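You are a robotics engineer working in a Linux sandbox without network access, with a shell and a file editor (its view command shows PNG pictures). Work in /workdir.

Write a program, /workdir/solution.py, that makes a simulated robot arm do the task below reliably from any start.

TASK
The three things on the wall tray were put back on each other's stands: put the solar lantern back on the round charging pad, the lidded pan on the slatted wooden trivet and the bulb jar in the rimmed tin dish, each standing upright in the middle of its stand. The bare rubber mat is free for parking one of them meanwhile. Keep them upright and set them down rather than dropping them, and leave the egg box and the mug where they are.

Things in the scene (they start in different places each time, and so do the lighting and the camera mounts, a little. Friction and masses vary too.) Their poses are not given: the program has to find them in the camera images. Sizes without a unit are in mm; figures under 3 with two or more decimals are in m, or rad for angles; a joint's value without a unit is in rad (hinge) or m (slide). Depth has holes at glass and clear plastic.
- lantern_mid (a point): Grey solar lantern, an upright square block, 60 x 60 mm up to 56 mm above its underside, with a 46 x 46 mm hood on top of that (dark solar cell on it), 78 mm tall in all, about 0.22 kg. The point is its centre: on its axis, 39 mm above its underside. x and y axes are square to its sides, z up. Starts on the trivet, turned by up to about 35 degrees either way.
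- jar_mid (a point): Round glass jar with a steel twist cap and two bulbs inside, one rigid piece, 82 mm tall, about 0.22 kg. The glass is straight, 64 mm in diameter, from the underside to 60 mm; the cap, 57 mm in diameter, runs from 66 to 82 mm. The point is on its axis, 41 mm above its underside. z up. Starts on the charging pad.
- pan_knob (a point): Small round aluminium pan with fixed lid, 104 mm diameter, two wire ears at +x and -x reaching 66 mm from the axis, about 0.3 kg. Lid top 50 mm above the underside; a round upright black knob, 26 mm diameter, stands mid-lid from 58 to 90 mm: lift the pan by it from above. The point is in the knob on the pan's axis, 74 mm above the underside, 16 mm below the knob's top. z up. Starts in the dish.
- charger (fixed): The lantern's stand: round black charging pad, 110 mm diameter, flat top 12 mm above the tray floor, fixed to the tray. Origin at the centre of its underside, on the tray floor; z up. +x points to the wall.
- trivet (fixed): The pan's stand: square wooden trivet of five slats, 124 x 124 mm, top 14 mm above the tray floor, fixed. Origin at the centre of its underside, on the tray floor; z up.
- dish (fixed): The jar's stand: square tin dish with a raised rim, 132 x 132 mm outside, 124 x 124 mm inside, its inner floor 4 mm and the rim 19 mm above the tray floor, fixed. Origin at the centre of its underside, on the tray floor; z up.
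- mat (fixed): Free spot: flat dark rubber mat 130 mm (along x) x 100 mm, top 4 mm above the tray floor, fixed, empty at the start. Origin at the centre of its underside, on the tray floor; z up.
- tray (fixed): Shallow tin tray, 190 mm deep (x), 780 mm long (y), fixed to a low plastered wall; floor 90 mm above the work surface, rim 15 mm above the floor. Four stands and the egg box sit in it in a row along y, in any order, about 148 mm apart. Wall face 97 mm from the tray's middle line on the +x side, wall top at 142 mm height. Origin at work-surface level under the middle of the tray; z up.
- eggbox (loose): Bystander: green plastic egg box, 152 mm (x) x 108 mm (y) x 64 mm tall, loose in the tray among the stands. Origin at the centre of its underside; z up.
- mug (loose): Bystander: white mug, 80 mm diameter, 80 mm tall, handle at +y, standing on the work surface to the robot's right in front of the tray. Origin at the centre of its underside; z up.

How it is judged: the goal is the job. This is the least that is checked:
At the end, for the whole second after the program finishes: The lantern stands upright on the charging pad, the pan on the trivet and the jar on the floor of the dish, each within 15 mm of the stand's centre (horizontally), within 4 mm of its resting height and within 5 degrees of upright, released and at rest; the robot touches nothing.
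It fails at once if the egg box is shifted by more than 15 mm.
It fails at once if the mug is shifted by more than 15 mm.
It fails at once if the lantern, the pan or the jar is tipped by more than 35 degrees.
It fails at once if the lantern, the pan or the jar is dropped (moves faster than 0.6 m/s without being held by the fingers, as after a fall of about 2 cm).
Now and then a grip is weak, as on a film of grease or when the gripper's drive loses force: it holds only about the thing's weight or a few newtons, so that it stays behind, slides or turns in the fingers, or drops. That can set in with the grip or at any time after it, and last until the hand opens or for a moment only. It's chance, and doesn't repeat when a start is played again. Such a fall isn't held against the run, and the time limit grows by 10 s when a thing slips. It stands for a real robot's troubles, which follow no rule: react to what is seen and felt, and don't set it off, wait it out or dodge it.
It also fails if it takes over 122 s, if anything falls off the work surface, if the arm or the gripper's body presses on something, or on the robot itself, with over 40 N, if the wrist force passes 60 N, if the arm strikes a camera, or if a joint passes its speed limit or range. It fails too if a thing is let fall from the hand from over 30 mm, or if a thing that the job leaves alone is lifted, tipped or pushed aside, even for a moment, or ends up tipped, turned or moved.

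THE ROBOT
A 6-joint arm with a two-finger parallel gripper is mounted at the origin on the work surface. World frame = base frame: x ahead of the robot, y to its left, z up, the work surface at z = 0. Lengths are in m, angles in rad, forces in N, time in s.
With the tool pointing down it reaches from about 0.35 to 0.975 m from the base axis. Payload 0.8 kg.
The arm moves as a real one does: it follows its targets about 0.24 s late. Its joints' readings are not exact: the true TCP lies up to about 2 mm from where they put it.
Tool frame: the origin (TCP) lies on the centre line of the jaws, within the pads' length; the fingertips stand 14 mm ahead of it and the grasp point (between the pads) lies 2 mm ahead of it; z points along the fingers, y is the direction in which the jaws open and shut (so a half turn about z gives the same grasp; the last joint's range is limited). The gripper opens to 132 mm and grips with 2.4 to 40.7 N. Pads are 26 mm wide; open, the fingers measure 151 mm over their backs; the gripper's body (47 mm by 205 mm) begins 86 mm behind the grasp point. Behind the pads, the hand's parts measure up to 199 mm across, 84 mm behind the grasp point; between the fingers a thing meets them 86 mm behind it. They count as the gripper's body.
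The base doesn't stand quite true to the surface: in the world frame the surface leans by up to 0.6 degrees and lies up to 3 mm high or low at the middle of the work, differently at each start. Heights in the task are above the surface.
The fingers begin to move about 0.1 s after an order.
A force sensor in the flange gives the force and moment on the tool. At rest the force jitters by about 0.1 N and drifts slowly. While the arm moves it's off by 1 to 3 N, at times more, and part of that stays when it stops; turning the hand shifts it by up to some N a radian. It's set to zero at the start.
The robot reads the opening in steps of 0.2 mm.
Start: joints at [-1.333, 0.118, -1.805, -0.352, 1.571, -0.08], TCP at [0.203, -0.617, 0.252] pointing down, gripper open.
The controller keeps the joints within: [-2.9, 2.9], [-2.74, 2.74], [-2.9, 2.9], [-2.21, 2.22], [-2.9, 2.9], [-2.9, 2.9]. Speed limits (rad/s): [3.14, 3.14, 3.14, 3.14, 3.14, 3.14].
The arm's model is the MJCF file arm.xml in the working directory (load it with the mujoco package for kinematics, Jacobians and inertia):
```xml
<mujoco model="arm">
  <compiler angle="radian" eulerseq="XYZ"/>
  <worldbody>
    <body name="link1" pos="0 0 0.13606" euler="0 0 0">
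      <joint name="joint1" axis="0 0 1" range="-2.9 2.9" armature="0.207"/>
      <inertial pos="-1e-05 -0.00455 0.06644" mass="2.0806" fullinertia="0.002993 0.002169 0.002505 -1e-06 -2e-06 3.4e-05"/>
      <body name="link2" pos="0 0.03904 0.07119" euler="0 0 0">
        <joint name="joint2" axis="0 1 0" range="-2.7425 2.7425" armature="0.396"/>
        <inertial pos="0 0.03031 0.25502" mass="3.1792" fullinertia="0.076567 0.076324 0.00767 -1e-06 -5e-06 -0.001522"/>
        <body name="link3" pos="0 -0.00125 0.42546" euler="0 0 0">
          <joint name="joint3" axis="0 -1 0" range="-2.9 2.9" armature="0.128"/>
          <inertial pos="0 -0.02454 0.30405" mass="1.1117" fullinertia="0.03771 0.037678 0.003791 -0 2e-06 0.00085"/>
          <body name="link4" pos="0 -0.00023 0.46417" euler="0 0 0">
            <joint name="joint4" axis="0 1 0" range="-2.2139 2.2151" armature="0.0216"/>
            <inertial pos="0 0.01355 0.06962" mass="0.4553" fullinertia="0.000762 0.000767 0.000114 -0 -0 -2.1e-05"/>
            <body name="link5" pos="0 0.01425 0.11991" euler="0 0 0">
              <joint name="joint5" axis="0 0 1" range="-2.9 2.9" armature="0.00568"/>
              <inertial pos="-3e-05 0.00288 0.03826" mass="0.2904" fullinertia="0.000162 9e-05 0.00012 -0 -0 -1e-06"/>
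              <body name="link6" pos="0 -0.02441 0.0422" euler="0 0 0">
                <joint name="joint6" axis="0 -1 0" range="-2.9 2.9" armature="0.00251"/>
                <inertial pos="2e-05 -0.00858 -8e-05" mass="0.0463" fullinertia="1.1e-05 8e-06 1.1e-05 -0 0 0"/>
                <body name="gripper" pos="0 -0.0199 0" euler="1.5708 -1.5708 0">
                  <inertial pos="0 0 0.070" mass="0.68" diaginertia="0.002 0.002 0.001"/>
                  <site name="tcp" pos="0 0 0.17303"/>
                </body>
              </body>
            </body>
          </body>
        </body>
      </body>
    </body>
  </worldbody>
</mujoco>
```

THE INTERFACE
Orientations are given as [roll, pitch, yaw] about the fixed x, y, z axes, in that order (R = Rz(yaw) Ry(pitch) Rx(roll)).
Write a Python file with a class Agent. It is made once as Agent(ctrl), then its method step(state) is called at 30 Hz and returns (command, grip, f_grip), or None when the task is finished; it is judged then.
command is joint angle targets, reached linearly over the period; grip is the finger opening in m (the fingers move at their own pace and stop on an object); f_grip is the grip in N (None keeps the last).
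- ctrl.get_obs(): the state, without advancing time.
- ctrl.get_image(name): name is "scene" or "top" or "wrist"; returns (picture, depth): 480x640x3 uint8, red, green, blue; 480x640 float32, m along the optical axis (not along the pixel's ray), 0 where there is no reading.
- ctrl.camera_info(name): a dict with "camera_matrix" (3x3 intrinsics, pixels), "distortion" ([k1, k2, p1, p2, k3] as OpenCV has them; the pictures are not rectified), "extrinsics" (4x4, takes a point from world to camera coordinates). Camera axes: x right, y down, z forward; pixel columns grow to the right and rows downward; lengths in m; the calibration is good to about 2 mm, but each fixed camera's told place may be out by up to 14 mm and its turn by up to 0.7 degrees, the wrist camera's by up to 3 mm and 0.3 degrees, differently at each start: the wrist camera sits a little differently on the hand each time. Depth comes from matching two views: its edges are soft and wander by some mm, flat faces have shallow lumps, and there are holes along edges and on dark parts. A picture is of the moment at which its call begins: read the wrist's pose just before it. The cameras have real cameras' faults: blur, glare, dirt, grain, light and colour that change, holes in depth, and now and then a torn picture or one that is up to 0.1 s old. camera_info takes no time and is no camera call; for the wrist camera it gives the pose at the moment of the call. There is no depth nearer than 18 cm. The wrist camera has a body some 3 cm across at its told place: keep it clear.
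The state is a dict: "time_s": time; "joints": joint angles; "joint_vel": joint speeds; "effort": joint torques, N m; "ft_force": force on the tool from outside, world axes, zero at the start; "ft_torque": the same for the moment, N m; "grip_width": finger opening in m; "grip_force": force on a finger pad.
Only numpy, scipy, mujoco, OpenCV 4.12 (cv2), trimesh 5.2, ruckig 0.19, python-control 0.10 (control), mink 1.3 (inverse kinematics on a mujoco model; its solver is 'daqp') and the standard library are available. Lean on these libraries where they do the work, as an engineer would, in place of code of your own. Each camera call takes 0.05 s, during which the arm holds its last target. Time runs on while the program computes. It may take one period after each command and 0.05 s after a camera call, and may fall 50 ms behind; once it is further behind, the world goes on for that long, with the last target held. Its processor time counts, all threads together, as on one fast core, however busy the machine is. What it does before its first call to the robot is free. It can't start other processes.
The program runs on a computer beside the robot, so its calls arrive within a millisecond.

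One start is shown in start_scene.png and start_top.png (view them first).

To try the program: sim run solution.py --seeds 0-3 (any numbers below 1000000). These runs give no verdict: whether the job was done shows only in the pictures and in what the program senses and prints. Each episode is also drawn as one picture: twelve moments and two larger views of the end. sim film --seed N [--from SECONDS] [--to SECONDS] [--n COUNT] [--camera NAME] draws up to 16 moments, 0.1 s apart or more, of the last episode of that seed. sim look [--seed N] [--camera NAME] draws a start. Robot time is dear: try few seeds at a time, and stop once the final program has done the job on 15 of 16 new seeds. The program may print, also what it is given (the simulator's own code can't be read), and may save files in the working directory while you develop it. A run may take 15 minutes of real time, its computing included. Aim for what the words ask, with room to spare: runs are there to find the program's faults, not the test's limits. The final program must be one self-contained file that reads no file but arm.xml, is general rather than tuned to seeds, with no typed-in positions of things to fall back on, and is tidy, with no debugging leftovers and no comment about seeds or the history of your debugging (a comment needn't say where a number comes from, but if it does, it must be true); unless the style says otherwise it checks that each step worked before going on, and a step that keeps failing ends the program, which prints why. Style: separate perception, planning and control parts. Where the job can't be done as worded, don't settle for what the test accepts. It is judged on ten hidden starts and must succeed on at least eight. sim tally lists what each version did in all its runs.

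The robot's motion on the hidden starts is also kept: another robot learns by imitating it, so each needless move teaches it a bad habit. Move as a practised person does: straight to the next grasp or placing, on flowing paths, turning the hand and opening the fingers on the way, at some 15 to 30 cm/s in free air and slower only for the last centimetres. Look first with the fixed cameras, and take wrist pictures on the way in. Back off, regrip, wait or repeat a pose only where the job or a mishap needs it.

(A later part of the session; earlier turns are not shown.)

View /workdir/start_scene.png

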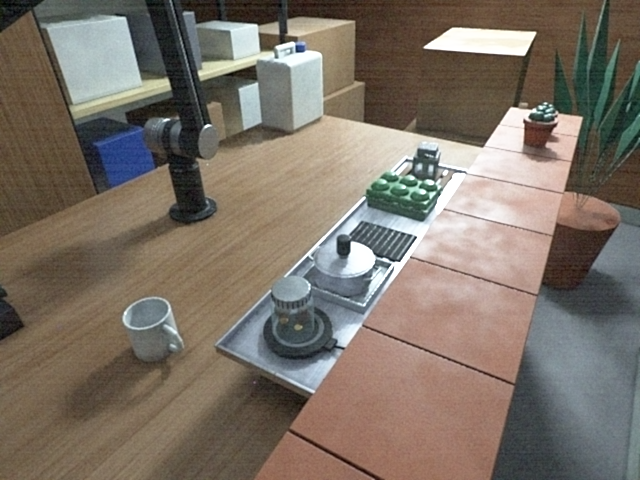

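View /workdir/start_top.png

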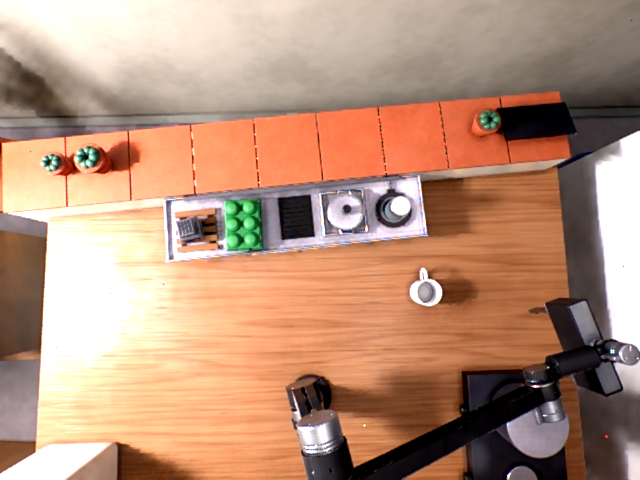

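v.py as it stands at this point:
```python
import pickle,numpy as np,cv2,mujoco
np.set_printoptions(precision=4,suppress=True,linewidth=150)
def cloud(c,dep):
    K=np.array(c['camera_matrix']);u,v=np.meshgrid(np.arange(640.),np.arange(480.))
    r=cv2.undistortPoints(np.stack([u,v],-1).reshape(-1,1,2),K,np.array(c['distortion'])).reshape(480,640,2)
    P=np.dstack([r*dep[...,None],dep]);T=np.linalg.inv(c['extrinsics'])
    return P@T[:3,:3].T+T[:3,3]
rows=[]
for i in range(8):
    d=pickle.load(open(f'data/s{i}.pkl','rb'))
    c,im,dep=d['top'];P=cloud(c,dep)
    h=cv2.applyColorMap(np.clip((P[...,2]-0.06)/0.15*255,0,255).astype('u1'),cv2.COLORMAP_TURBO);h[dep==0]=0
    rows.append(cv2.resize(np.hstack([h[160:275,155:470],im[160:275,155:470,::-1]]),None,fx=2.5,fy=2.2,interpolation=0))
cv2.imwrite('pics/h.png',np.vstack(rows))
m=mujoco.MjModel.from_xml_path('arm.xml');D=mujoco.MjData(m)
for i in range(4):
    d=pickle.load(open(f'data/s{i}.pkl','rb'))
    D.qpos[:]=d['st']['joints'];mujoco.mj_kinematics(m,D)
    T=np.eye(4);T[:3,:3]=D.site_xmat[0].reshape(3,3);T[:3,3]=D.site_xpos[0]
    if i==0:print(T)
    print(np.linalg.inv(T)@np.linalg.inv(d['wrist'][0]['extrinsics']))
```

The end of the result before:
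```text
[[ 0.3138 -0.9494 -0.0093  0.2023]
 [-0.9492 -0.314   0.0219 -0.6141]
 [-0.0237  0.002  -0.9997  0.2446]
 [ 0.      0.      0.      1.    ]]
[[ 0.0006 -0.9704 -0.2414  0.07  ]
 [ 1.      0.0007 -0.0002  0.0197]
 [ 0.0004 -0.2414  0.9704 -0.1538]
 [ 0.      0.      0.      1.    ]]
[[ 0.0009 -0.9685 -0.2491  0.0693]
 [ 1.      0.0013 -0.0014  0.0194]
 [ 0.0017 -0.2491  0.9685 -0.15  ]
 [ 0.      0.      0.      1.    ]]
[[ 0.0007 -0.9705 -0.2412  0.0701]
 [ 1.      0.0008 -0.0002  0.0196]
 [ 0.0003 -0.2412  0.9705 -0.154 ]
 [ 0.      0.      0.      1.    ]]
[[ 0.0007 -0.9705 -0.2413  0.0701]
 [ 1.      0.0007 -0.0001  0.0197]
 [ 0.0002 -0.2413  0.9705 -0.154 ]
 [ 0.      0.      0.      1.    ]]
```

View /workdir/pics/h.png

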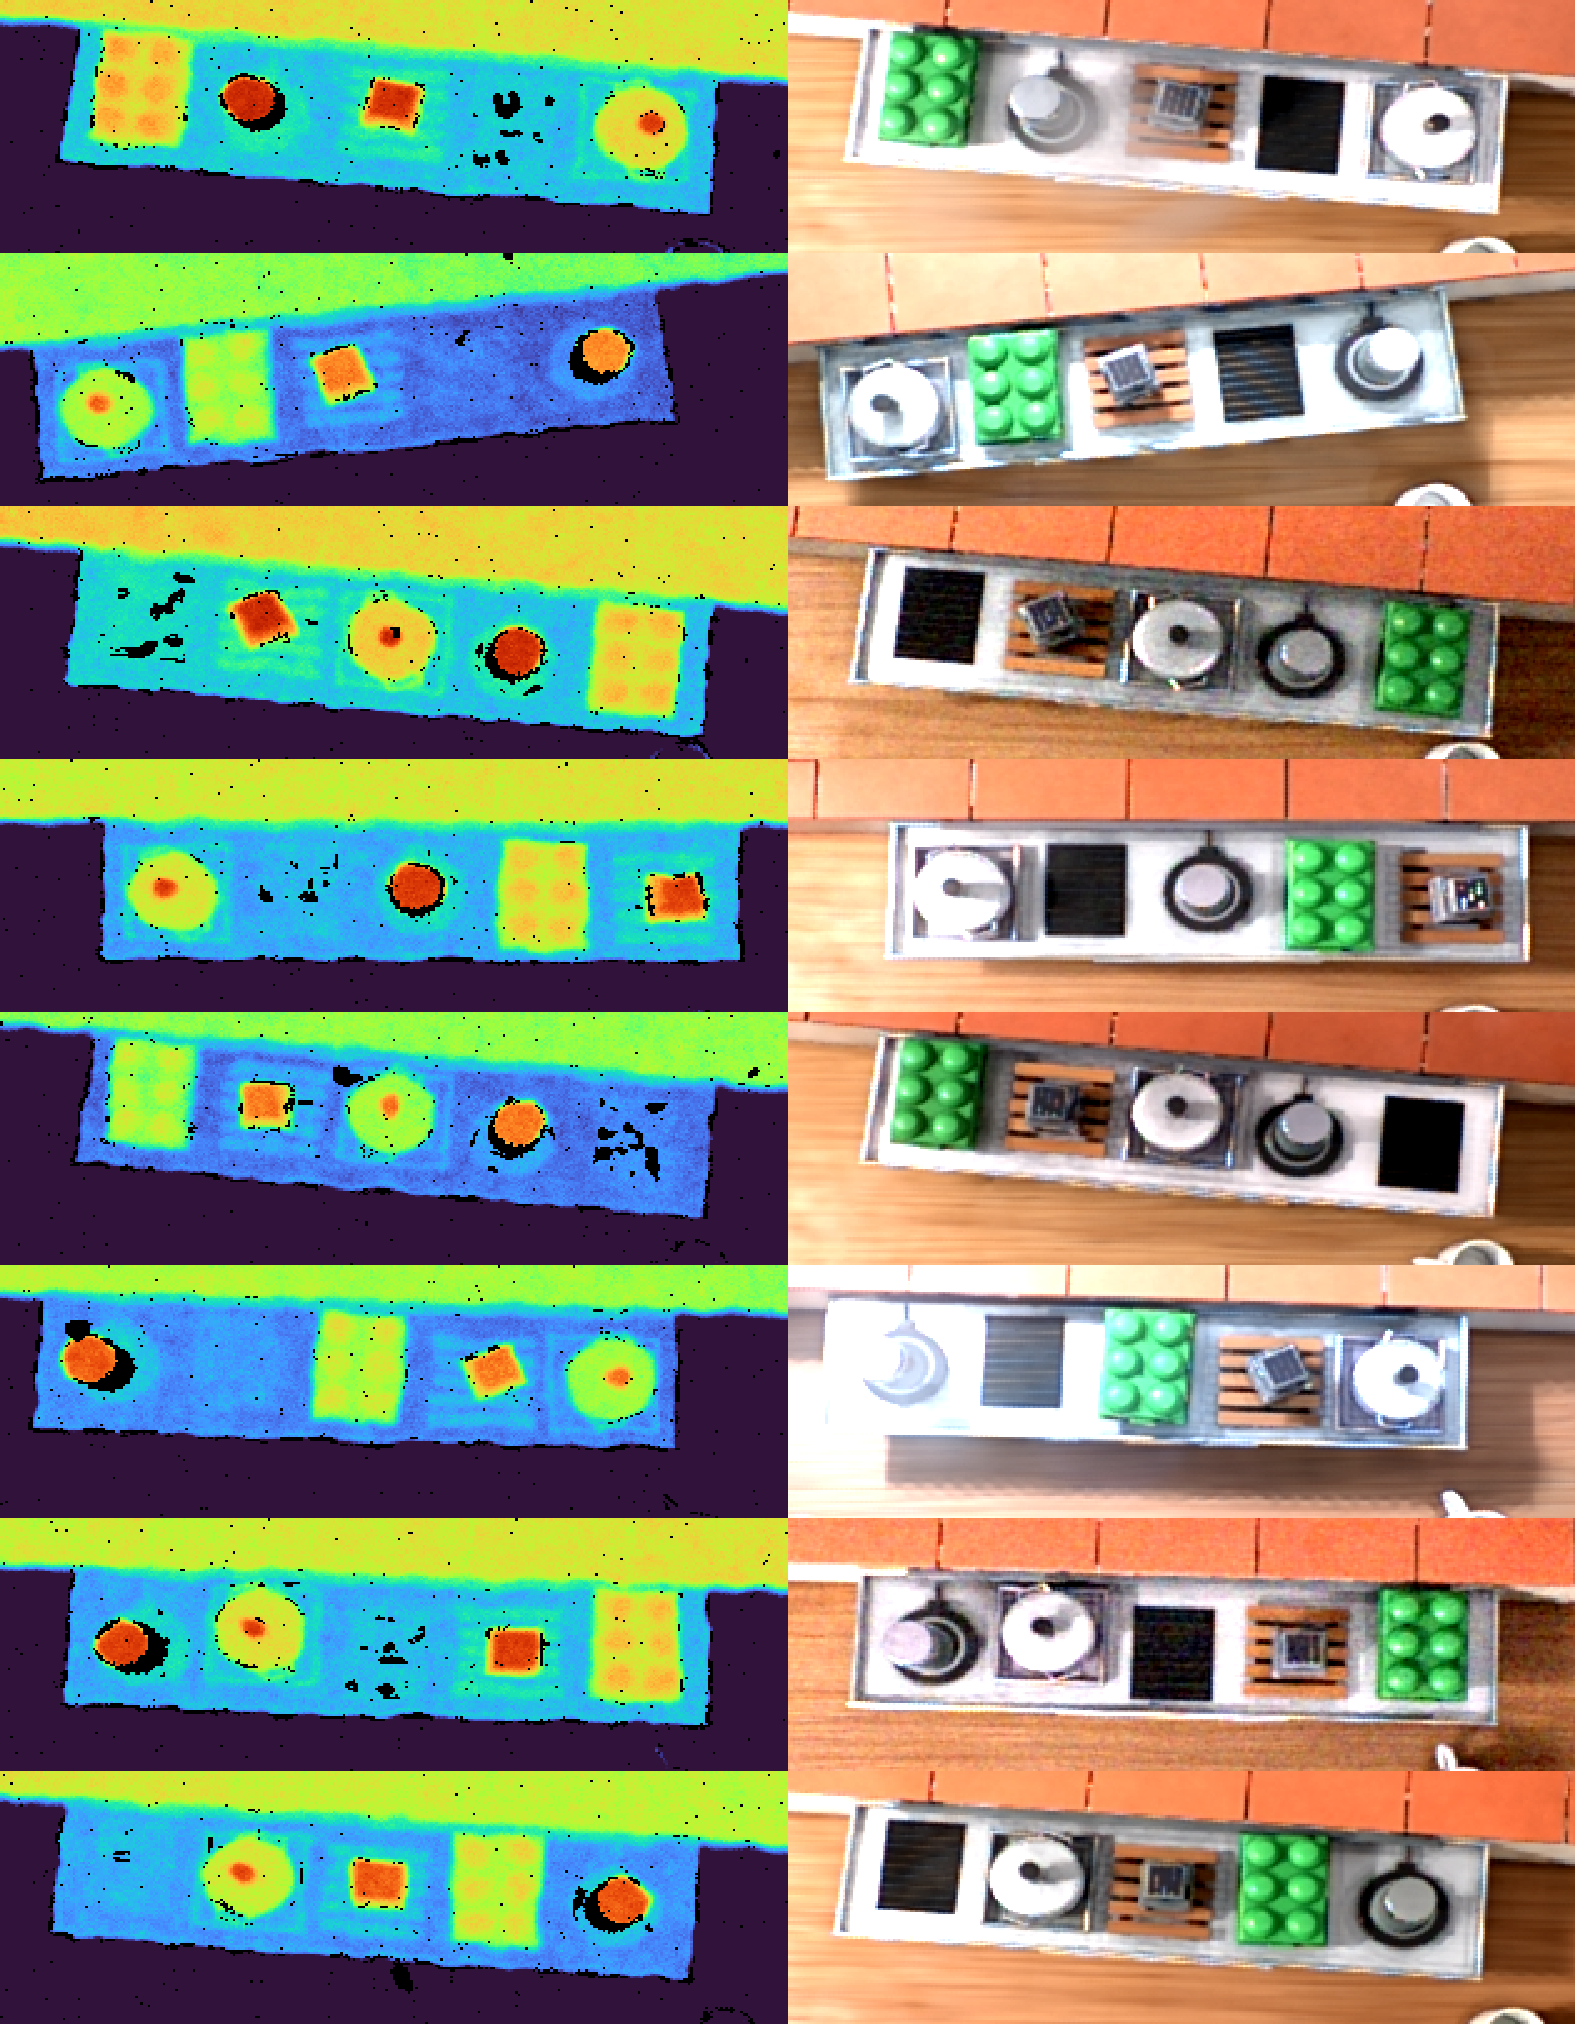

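```bash
cd /workdir; cat > hover.py <<'E'
import numpy as np, pickle, time, mujoco
from scipy.spatial.transform import Rotation as Ro
m=mujoco.MjModel.from_xml_path('arm.xml');D=mujoco.MjData(m)
def fk(q):
    D.qpos[:]=q;mujoco.mj_kinematics(m,D);mujoco.mj_comPos(m,D);return D.site_xpos[0].copy(),D.site_xmat[0].reshape(3,3).copy()
def ik(p,yaw,q):
    R=Ro.from_euler('xyz',[np.pi,0,yaw]).as_matrix();q=q.copy();J=np.zeros((6,6))
    for _ in range(5):
        a,b=fk(q);mujoco.mj_jacSite(m,D,J[:3],J[3:],0)
        q+=np.linalg.solve(J,np.r_[p-a,Ro.from_matrix(R@b.T).as_rotvec()])
    return q
class Agent:
    def __init__(s,c): s.c=c;s.g=None;s.log=[];s.pics=[]
    def snap(s,n='wrist'):
        o=s.c.get_obs();s.pics.append((n,o,s.c.camera_info(n))+tuple(s.c.get_image(n)))
    def run(s):
        s.snap('top');q=s.c.get_obs()['joints'];p,R=fk(q);x=np.r_[p,np.arctan2(R[1,0],R[0,0])]
        for w,T in [((.5,-.3,.29,0),2.6),((.5,-.15,.29,0),1.2),((.5,0,.29,0),1.2),((.5,.15,.29,0),1.2),((.5,.3,.29,0),1.2),((.5,.3,.24,0),.7)]:
            w=np.array(w);n=int(T*30)
            for k in range(1,n+18):
                u=min(k/n,1);y=x+(w-x)*u**3*(10-15*u+6*u*u);q=ik(y[:3],y[3],q)
                s.log.append((s.st,y,q,fk(s.st['joints'])[0],s.c.camera_info('wrist')['extrinsics']));yield q,.1,20
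            x=w;s.snap()
        pickle.dump((s.log,s.pics),open('data/h_%d.pkl'%(time.time()*1000),'wb'))
    def step(s,st):
        s.st=st
        if s.g is None:s.g=s.run()
        return next(s.g,None)
E
sim run hover.py --seeds 5-6; cat > v2.py <<'E'
import pickle,numpy as np,cv2,glob
exec(open('v.py').read().split('rows=[]')[0])
rows=[]
for f in sorted(glob.glob('data/h_*')):
    log,pics=pickle.load(open(f,'rb'));a=[];b=[]
    for n,o,c,im,dep in pics[1:6]:
        P=cloud(c,dep)
        h=cv2.applyColorMap(np.clip((P[...,2]-0.075)/0.12*255,0,255).astype('u1'),cv2.COLORMAP_TURBO);h[dep==0]=0
        a.append(h[:,100:500]);b.append(im[:,100:500,::-1])
    rows+=[np.hstack(a),np.hstack(b)]
cv2.imwrite('pics/h.png',np.vstack(rows))
for st,y,q,p,E in log[:150:3]+log[-40::2]: print(round(st['time_s'],3),y[:3]*1000,(p-y[:3])*1000,st['ft_force'].round(2),st['grip_width'],(np.linalg.inv(E)[:3,3]-p)*1000)
E
python v2.py
```

View /workdir/pics/h.png

```text
seed 5: ran (13.15 s)
  peaks (forces smoothed over 0.04 s; joint_speed as a share of its limit): {'wrist_N': 1.92, 'joint_speed': 0.17}
seed 6: ran (13.15 s)
  peaks (forces smoothed over 0.04 s; joint_speed as a share of its limit): {'wrist_N': 2.08, 'joint_speed': 0.2}
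seed 5 drawn, picture: /workdir/pics/film_10_5.png
seed 6 drawn, picture: /workdir/pics/film_10_6.png
2 run
0.0 [ 201.6497 -609.7074  242.9926] [-0.08    0.1767 -0.4875] [0. 0. 0.] 0.13231400000000001 [  4.959  -76.5229 152.2295]
0.15 [ 202.0156 -609.3276  243.0503] [-0.6255  0.8371 -2.2001] [ 0.27  0.12 -0.88] 0.13231400000000001 [  5.0123 -76.9833 151.415 ]
0.25 [ 203.5202 -607.7658  243.2873] [-1.6326 -2.6421  0.7249] [-0.23 -0.97 -0.12] 0.119574 [  4.4039 -74.4816 152.6776]
0.35 [ 206.7836 -604.3781  243.8015] [-4.8562 -4.5837 -0.9324] [-0.32  0.65 -0.55] 0.103558 [  4.1634 -74.0272 152.9044]
0.45 [ 212.2334 -598.7209  244.6602] [-10.473   -9.1821  -2.1098] [-0.35  0.42 -0.33] 0.100464 [  4.3382 -73.5074 153.1519]
0.55 [ 220.122  -590.5319  245.9031] [-17.4783 -15.5988  -2.3784] [-0.57  0.21 -0.58] 0.10010000000000001 [  4.6578 -72.9851 153.3924]
0.65 [ 230.5456 -579.7116  247.5454] [-26.5376 -22.8738  -3.3649] [-0.88  0.05 -0.48] 0.099918 [  5.9544 -72.6839 153.4899]
0.75 [ 243.4612 -566.3043  249.5803] [-29.1826 -28.5692  -4.2286] [-0.63  0.61 -1.02] 0.099918 [  7.0943 -72.5729 153.4959]
0.85 [ 258.7058 -550.4794  251.9822] [-33.7373 -35.0833  -4.7415] [ 0.39 -0.24 -1.56] 0.099918 [  9.8225 -71.879  153.6712]
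0.95 [ 276.0137 -532.5127  254.7092] [-39.6603 -41.4474  -5.4186] [-1.09  0.96  0.37] 0.099918 [ 13.8948 -71.0239 153.7528]
1.05 [ 295.0347 -512.7676  257.7061] [-43.9709 -46.4914  -6.4883] [-3.39  0.21 -0.19] 0.099918 [ 18.1235 -70.2104 153.6848]
1.15 [ 315.3526 -491.6762  260.9074] [-48.0797 -51.2377  -7.0742] [-1.86 -0.06  2.41] 0.099918 [ 22.8407 -68.7751 153.7065]
1.25 [ 336.5028 -469.7209  264.2398] [-51.2525 -54.9346  -7.4695] [-3.34 -0.21  0.49] 0.099918 [ 27.8709 -66.8561 153.7245]
1.35 [ 357.9907 -447.4151  267.6253] [-53.2947 -57.391   -7.7466] [-2.39 -0.66 -1.94] 0.099918 [ 33.0873 -64.4085 153.7334]
1.45 [ 379.3093 -425.2849  270.9843] [-54.2058 -58.581   -7.8202] [-0.16 -1.72 -1.15] 0.099918 [ 38.4034 -61.3462 153.7493]
1.55 [ 399.9582 -403.8501  274.2376] [-53.895  -58.3863  -7.7328] [-1.26 -0.64 -1.73] 0.099918 [ 43.6021 -57.7353 153.765 ]
1.65 [ 419.4605 -383.6053  277.3104] [-52.351  -56.8036  -7.4594] [-1.57  0.76 -1.06] 0.099918 [ 48.5037 -53.6536 153.7747]
1.75 [ 437.382  -365.0017  280.134 ] [-49.2813 -53.5673  -7.0123] [-3.26 -2.68  2.03] 0.099918 [ 52.9993 -49.1815 153.7854]
1.85 [ 453.3484 -348.4275  282.6497] [-44.8632 -47.7065  -7.5543] [-0.94 -2.32 -1.86] 0.099918 [ 57.1969 -44.6136 153.673 ]
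1.95 [ 467.0639 -334.1898  284.8107] [-39.294  -38.4472 -10.1311] [-2.93 -2.49  0.26] 0.099918 [ 61.351  -40.2905 153.2667]
2.05 [ 478.3292 -322.4957  286.5856] [-34.1364 -29.0296 -12.4318] [-0.46 -2.79 -0.11] 0.099918 [ 63.9838 -37.1556 152.9804]
2.15 [ 487.0594 -313.4332  287.9611] [-29.6867 -23.546   -9.757 ] [-2.8  -1.59  1.07] 0.099918 [ 66.0888 -32.3333 153.1838]
2.25 [ 493.3022 -306.9528  288.9447] [-21.6637 -14.4425  -6.3864] [-3.38 -2.44  0.12] 0.099918 [ 66.165  -29.5423 153.7121]
2.35 [ 497.2559 -302.8485  289.5676] [-16.8575 -10.2976  -4.8474] [-3.84 -2.74 -0.53] 0.099918 [ 67.9581 -25.9252 153.5805]
2.45 [ 499.2877 -300.7394  289.8878] [-11.1833  -6.9623  -2.6943] [-2.87 -3.81  0.07] 0.099918 [ 68.6344 -23.4711 153.6732]
2.55 [ 499.9516 -300.0502  289.9924] [-6.7581 -4.3524 -1.4783] [-2.55 -3.3  -0.6 ] 0.099918 [ 69.2056 -21.8494 153.6577]
2.65 [ 500. -300.  290.] [-3.7164 -2.3982 -0.9992] [-2.58 -3.29 -0.11] 0.099918 [ 69.6198 -20.8901 153.6036]
2.75 [ 500. -300.  290.] [-1.9992 -1.4611 -0.6256] [-2.83 -3.22 -0.79] 0.099918 [ 69.819  -20.3354 153.59  ]
2.85 [ 500. -300.  290.] [-1.1861 -1.072  -0.4196] [-2.74 -3.14 -0.48] 0.099918 [ 69.9329 -20.0401 153.5753]
2.95 [ 500. -300.  290.] [-0.7479 -0.8111 -0.294 ] [-2.41 -3.11 -0.56] 0.099918 [ 69.9739 -19.8993 153.5756]
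3.05 [ 500. -300.  290.] [-0.4923 -0.6225 -0.1861] [-2.64 -3.22 -0.79] 0.099918 [ 69.9886 -19.8094 153.5805]
3.15 [ 500. -300.  290.] [-0.3162 -0.4349 -0.1143] [-2.89 -3.19 -0.71] 0.099918 [ 69.9935 -19.7546 153.5859]
3.3 [ 500.     -299.7638  290.    ] [-0.1411 -0.4443 -0.051 ] [-2.82 -3.32 -0.34] 0.099918 [ 69.9963 -19.7029 153.5895]
3.4 [ 500.    -296.772  290.   ] [-0.072  -3.328  -0.0404] [-2.82 -3.41 -0.71] 0.099918 [ 70.0059 -19.6755 153.587 ]
3.5 [ 500.     -288.5383  290.    ] [  0.1089 -11.2194  -0.0553] [-2.82 -3.67 -1.1 ] 0.099918 [ 70.0756 -19.5599 153.5719]
3.6 [ 500.     -274.4239  290.    ] [  0.5567 -24.3295  -0.0804] [-3.14 -3.12 -0.87] 0.099918 [ 70.4936 -19.0498 153.4451]
3.7 [ 500.     -255.2364  290.    ] [  0.8462 -40.3188   1.7536] [-1.84 -2.88 -0.83] 0.099918 [ 70.2227 -18.794  153.6021]
3.8 [ 500.     -232.7964  290.    ] [ -1.4382 -56.1721   3.3402] [-2.47 -5.24 -0.76] 0.099918 [ 69.9518 -18.7164 153.7346]
3.9 [ 500.     -209.5031  290.    ] [  1.0629 -56.7712   1.2937] [-1.57 -1.88 -3.06] 0.099918 [ 68.9129 -21.2871 153.8669]
4.0 [ 500.     -187.9004  290.    ] [  0.8179 -58.002    1.2204] [-1.23 -3.18 -0.65] 0.099918 [ 70.2587 -18.8055 153.5841]
4.1 [ 500.     -170.2427  290.    ] [  2.668  -50.9891   1.4357] [-3.51 -3.22 -0.56] 0.099918 [ 69.2196 -20.3911 153.8521]
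4.2 [ 500.     -158.0613  290.    ] [  2.6478 -41.6511   1.5452] [-2.93 -3.57  0.08] 0.099918 [ 69.8166 -19.1017 153.7494]
4.3 [ 500.     -151.7299  290.    ] [  4.2384 -25.1471   1.7008] [-3.46 -1.82  0.94] 0.099918 [ 68.9703 -20.6652 153.9267]
4.4 [ 500.     -150.0308  290.    ] [  2.0555 -16.5996   1.3731] [-1.47 -3.33 -0.17] 0.099918 [ 69.9447 -18.7566 153.7335]
4.5 [ 500. -150.  290.] [ 2.0768 -6.0472  0.7693] [-2.41 -1.97 -0.72] 0.099918 [ 69.4738 -20.3065 153.7477]
4.6 [ 500. -150.  290.] [ 0.9135 -3.3093  0.4599] [-2.07 -3.49 -0.53] 0.099918 [ 69.8602 -19.6016 153.6648]
4.7 [ 500. -150.  290.] [ 0.5526 -1.3242  0.2063] [-2.28 -3.34 -0.42] 0.099918 [ 69.843  -19.8709 153.6381]
4.8 [ 500. -150.  290.] [ 0.1421 -1.0404  0.0617] [-2.4 -3.4 -1. ] 0.099918 [ 69.9436 -19.7555 153.607 ]
4.9 [ 500. -150.  290.] [ 0.0068 -0.7538  0.0058] [-2.33 -3.16 -0.65] 0.099918 [ 69.9504 -19.7921 153.5995]
5.0 [ 500. -150.  290.] [-0.0518 -0.585  -0.0185] [-2.48 -3.23 -0.58] 0.099918 [ 69.9606 -19.7871 153.5967]
10.417 [500. 300. 290.] [-0.0028 -0.2648  0.0392] [-2.16 -3.26 -0.68] 0.099918 [ 70.1016 -19.9639 153.5066]
10.483 [500.     300.     289.9498] [ 0.0587 -0.2702  0.0828] [-2.36 -3.33 -0.7 ] 0.099918 [ 70.0567 -19.8014 153.536 ]
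10.6 [500.     300.     288.8368] [ 0.0689 -0.1875  1.1841] [-2.47 -3.19 -0.7 ] 0.099918 [ 70.0375 -19.8104 153.5586]
10.667 [500.    300.    285.432] [ 0.0748 -0.1282  4.5781] [-2.44 -3.1  -0.87] 0.099918 [ 70.0171 -19.7823 153.5707]
10.733 [500.     300.     279.5062] [ 0.239   0.0154 10.4834] [-2.22 -3.14 -0.34] 0.099918 [ 69.9238 -19.7959 153.6115]
10.8 [500.     300.     271.6059] [ 0.877   0.3699 18.3841] [-2.28 -3.17 -0.52] 0.099918 [ 69.6157 -19.9149 153.7372]
10.867 [500.     300.     262.7712] [ 2.2124  1.068  27.1633] [-2.78 -3.42 -0.77] 0.099918 [ 69.0061 -20.1919 153.9746]
10.933 [500.     300.     254.2539] [ 3.9732  1.9229 34.6087] [-3.05 -3.05  0.58] 0.099918 [ 68.0536 -20.6509 154.3382]
11.0 [500.     300.     247.2351] [ 3.6766  1.8474 35.3149] [-2.15 -2.71  1.03] 0.099918 [ 68.2516 -20.5601 154.2604]
11.067 [500.     300.     242.5433] [ 2.0251  1.0154 29.8237] [-1.15 -1.99  0.17] 0.099918 [ 69.2726 -20.0301 153.8755]
11.133 [500.     300.     240.3726] [ 1.0988  0.5506 22.8258] [-2.4  -2.53 -0.49] 0.099918 [ 69.7963 -19.7684 153.6741]
11.2 [500. 300. 240.] [ 0.857   0.4456 16.1437] [-2.05 -3.1  -0.38] 0.099918 [ 69.8748 -19.7368 153.6418]
11.267 [500. 300. 240.] [ 0.5069  0.2548 10.3692] [-2.62 -1.95 -1.1 ] 0.099918 [ 70.0095 -19.6646 153.5883]
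11.333 [500. 300. 240.] [0.1654 0.1174 6.1824] [-2.11 -3.49 -0.77] 0.099918 [ 70.1304 -19.618  153.5406]
11.4 [500. 300. 240.] [0.2011 0.118  3.8882] [-2.57 -2.73 -0.93] 0.099918 [ 70.0406 -19.6567 153.5748]
11.467 [500. 300. 240.] [0.3149 0.1989 2.7017] [-2.66 -2.81  0.03] 0.099918 [ 69.917  -19.728  153.6216]
11.533 [500. 300. 240.] [0.2961 0.1793 1.8514] [-2.41 -3.16 -0.17] 0.099918 [ 69.8874 -19.7377 153.6367]
11.6 [500. 300. 240.] [0.2516 0.0738 1.2325] [-2.63 -2.58 -0.24] 0.099918 [ 69.8787 -19.68   153.6469]
11.667 [500. 300. 240.] [0.2172 0.0663 0.8739] [-2.27 -2.79 -0.06] 0.099918 [ 69.8793 -19.6823 153.6453]
11.733 [500. 300. 240.] [0.1908 0.057  0.6475] [-2.41 -3.01 -0.16] 0.099918 [ 69.884  -19.6814 153.6452]
```

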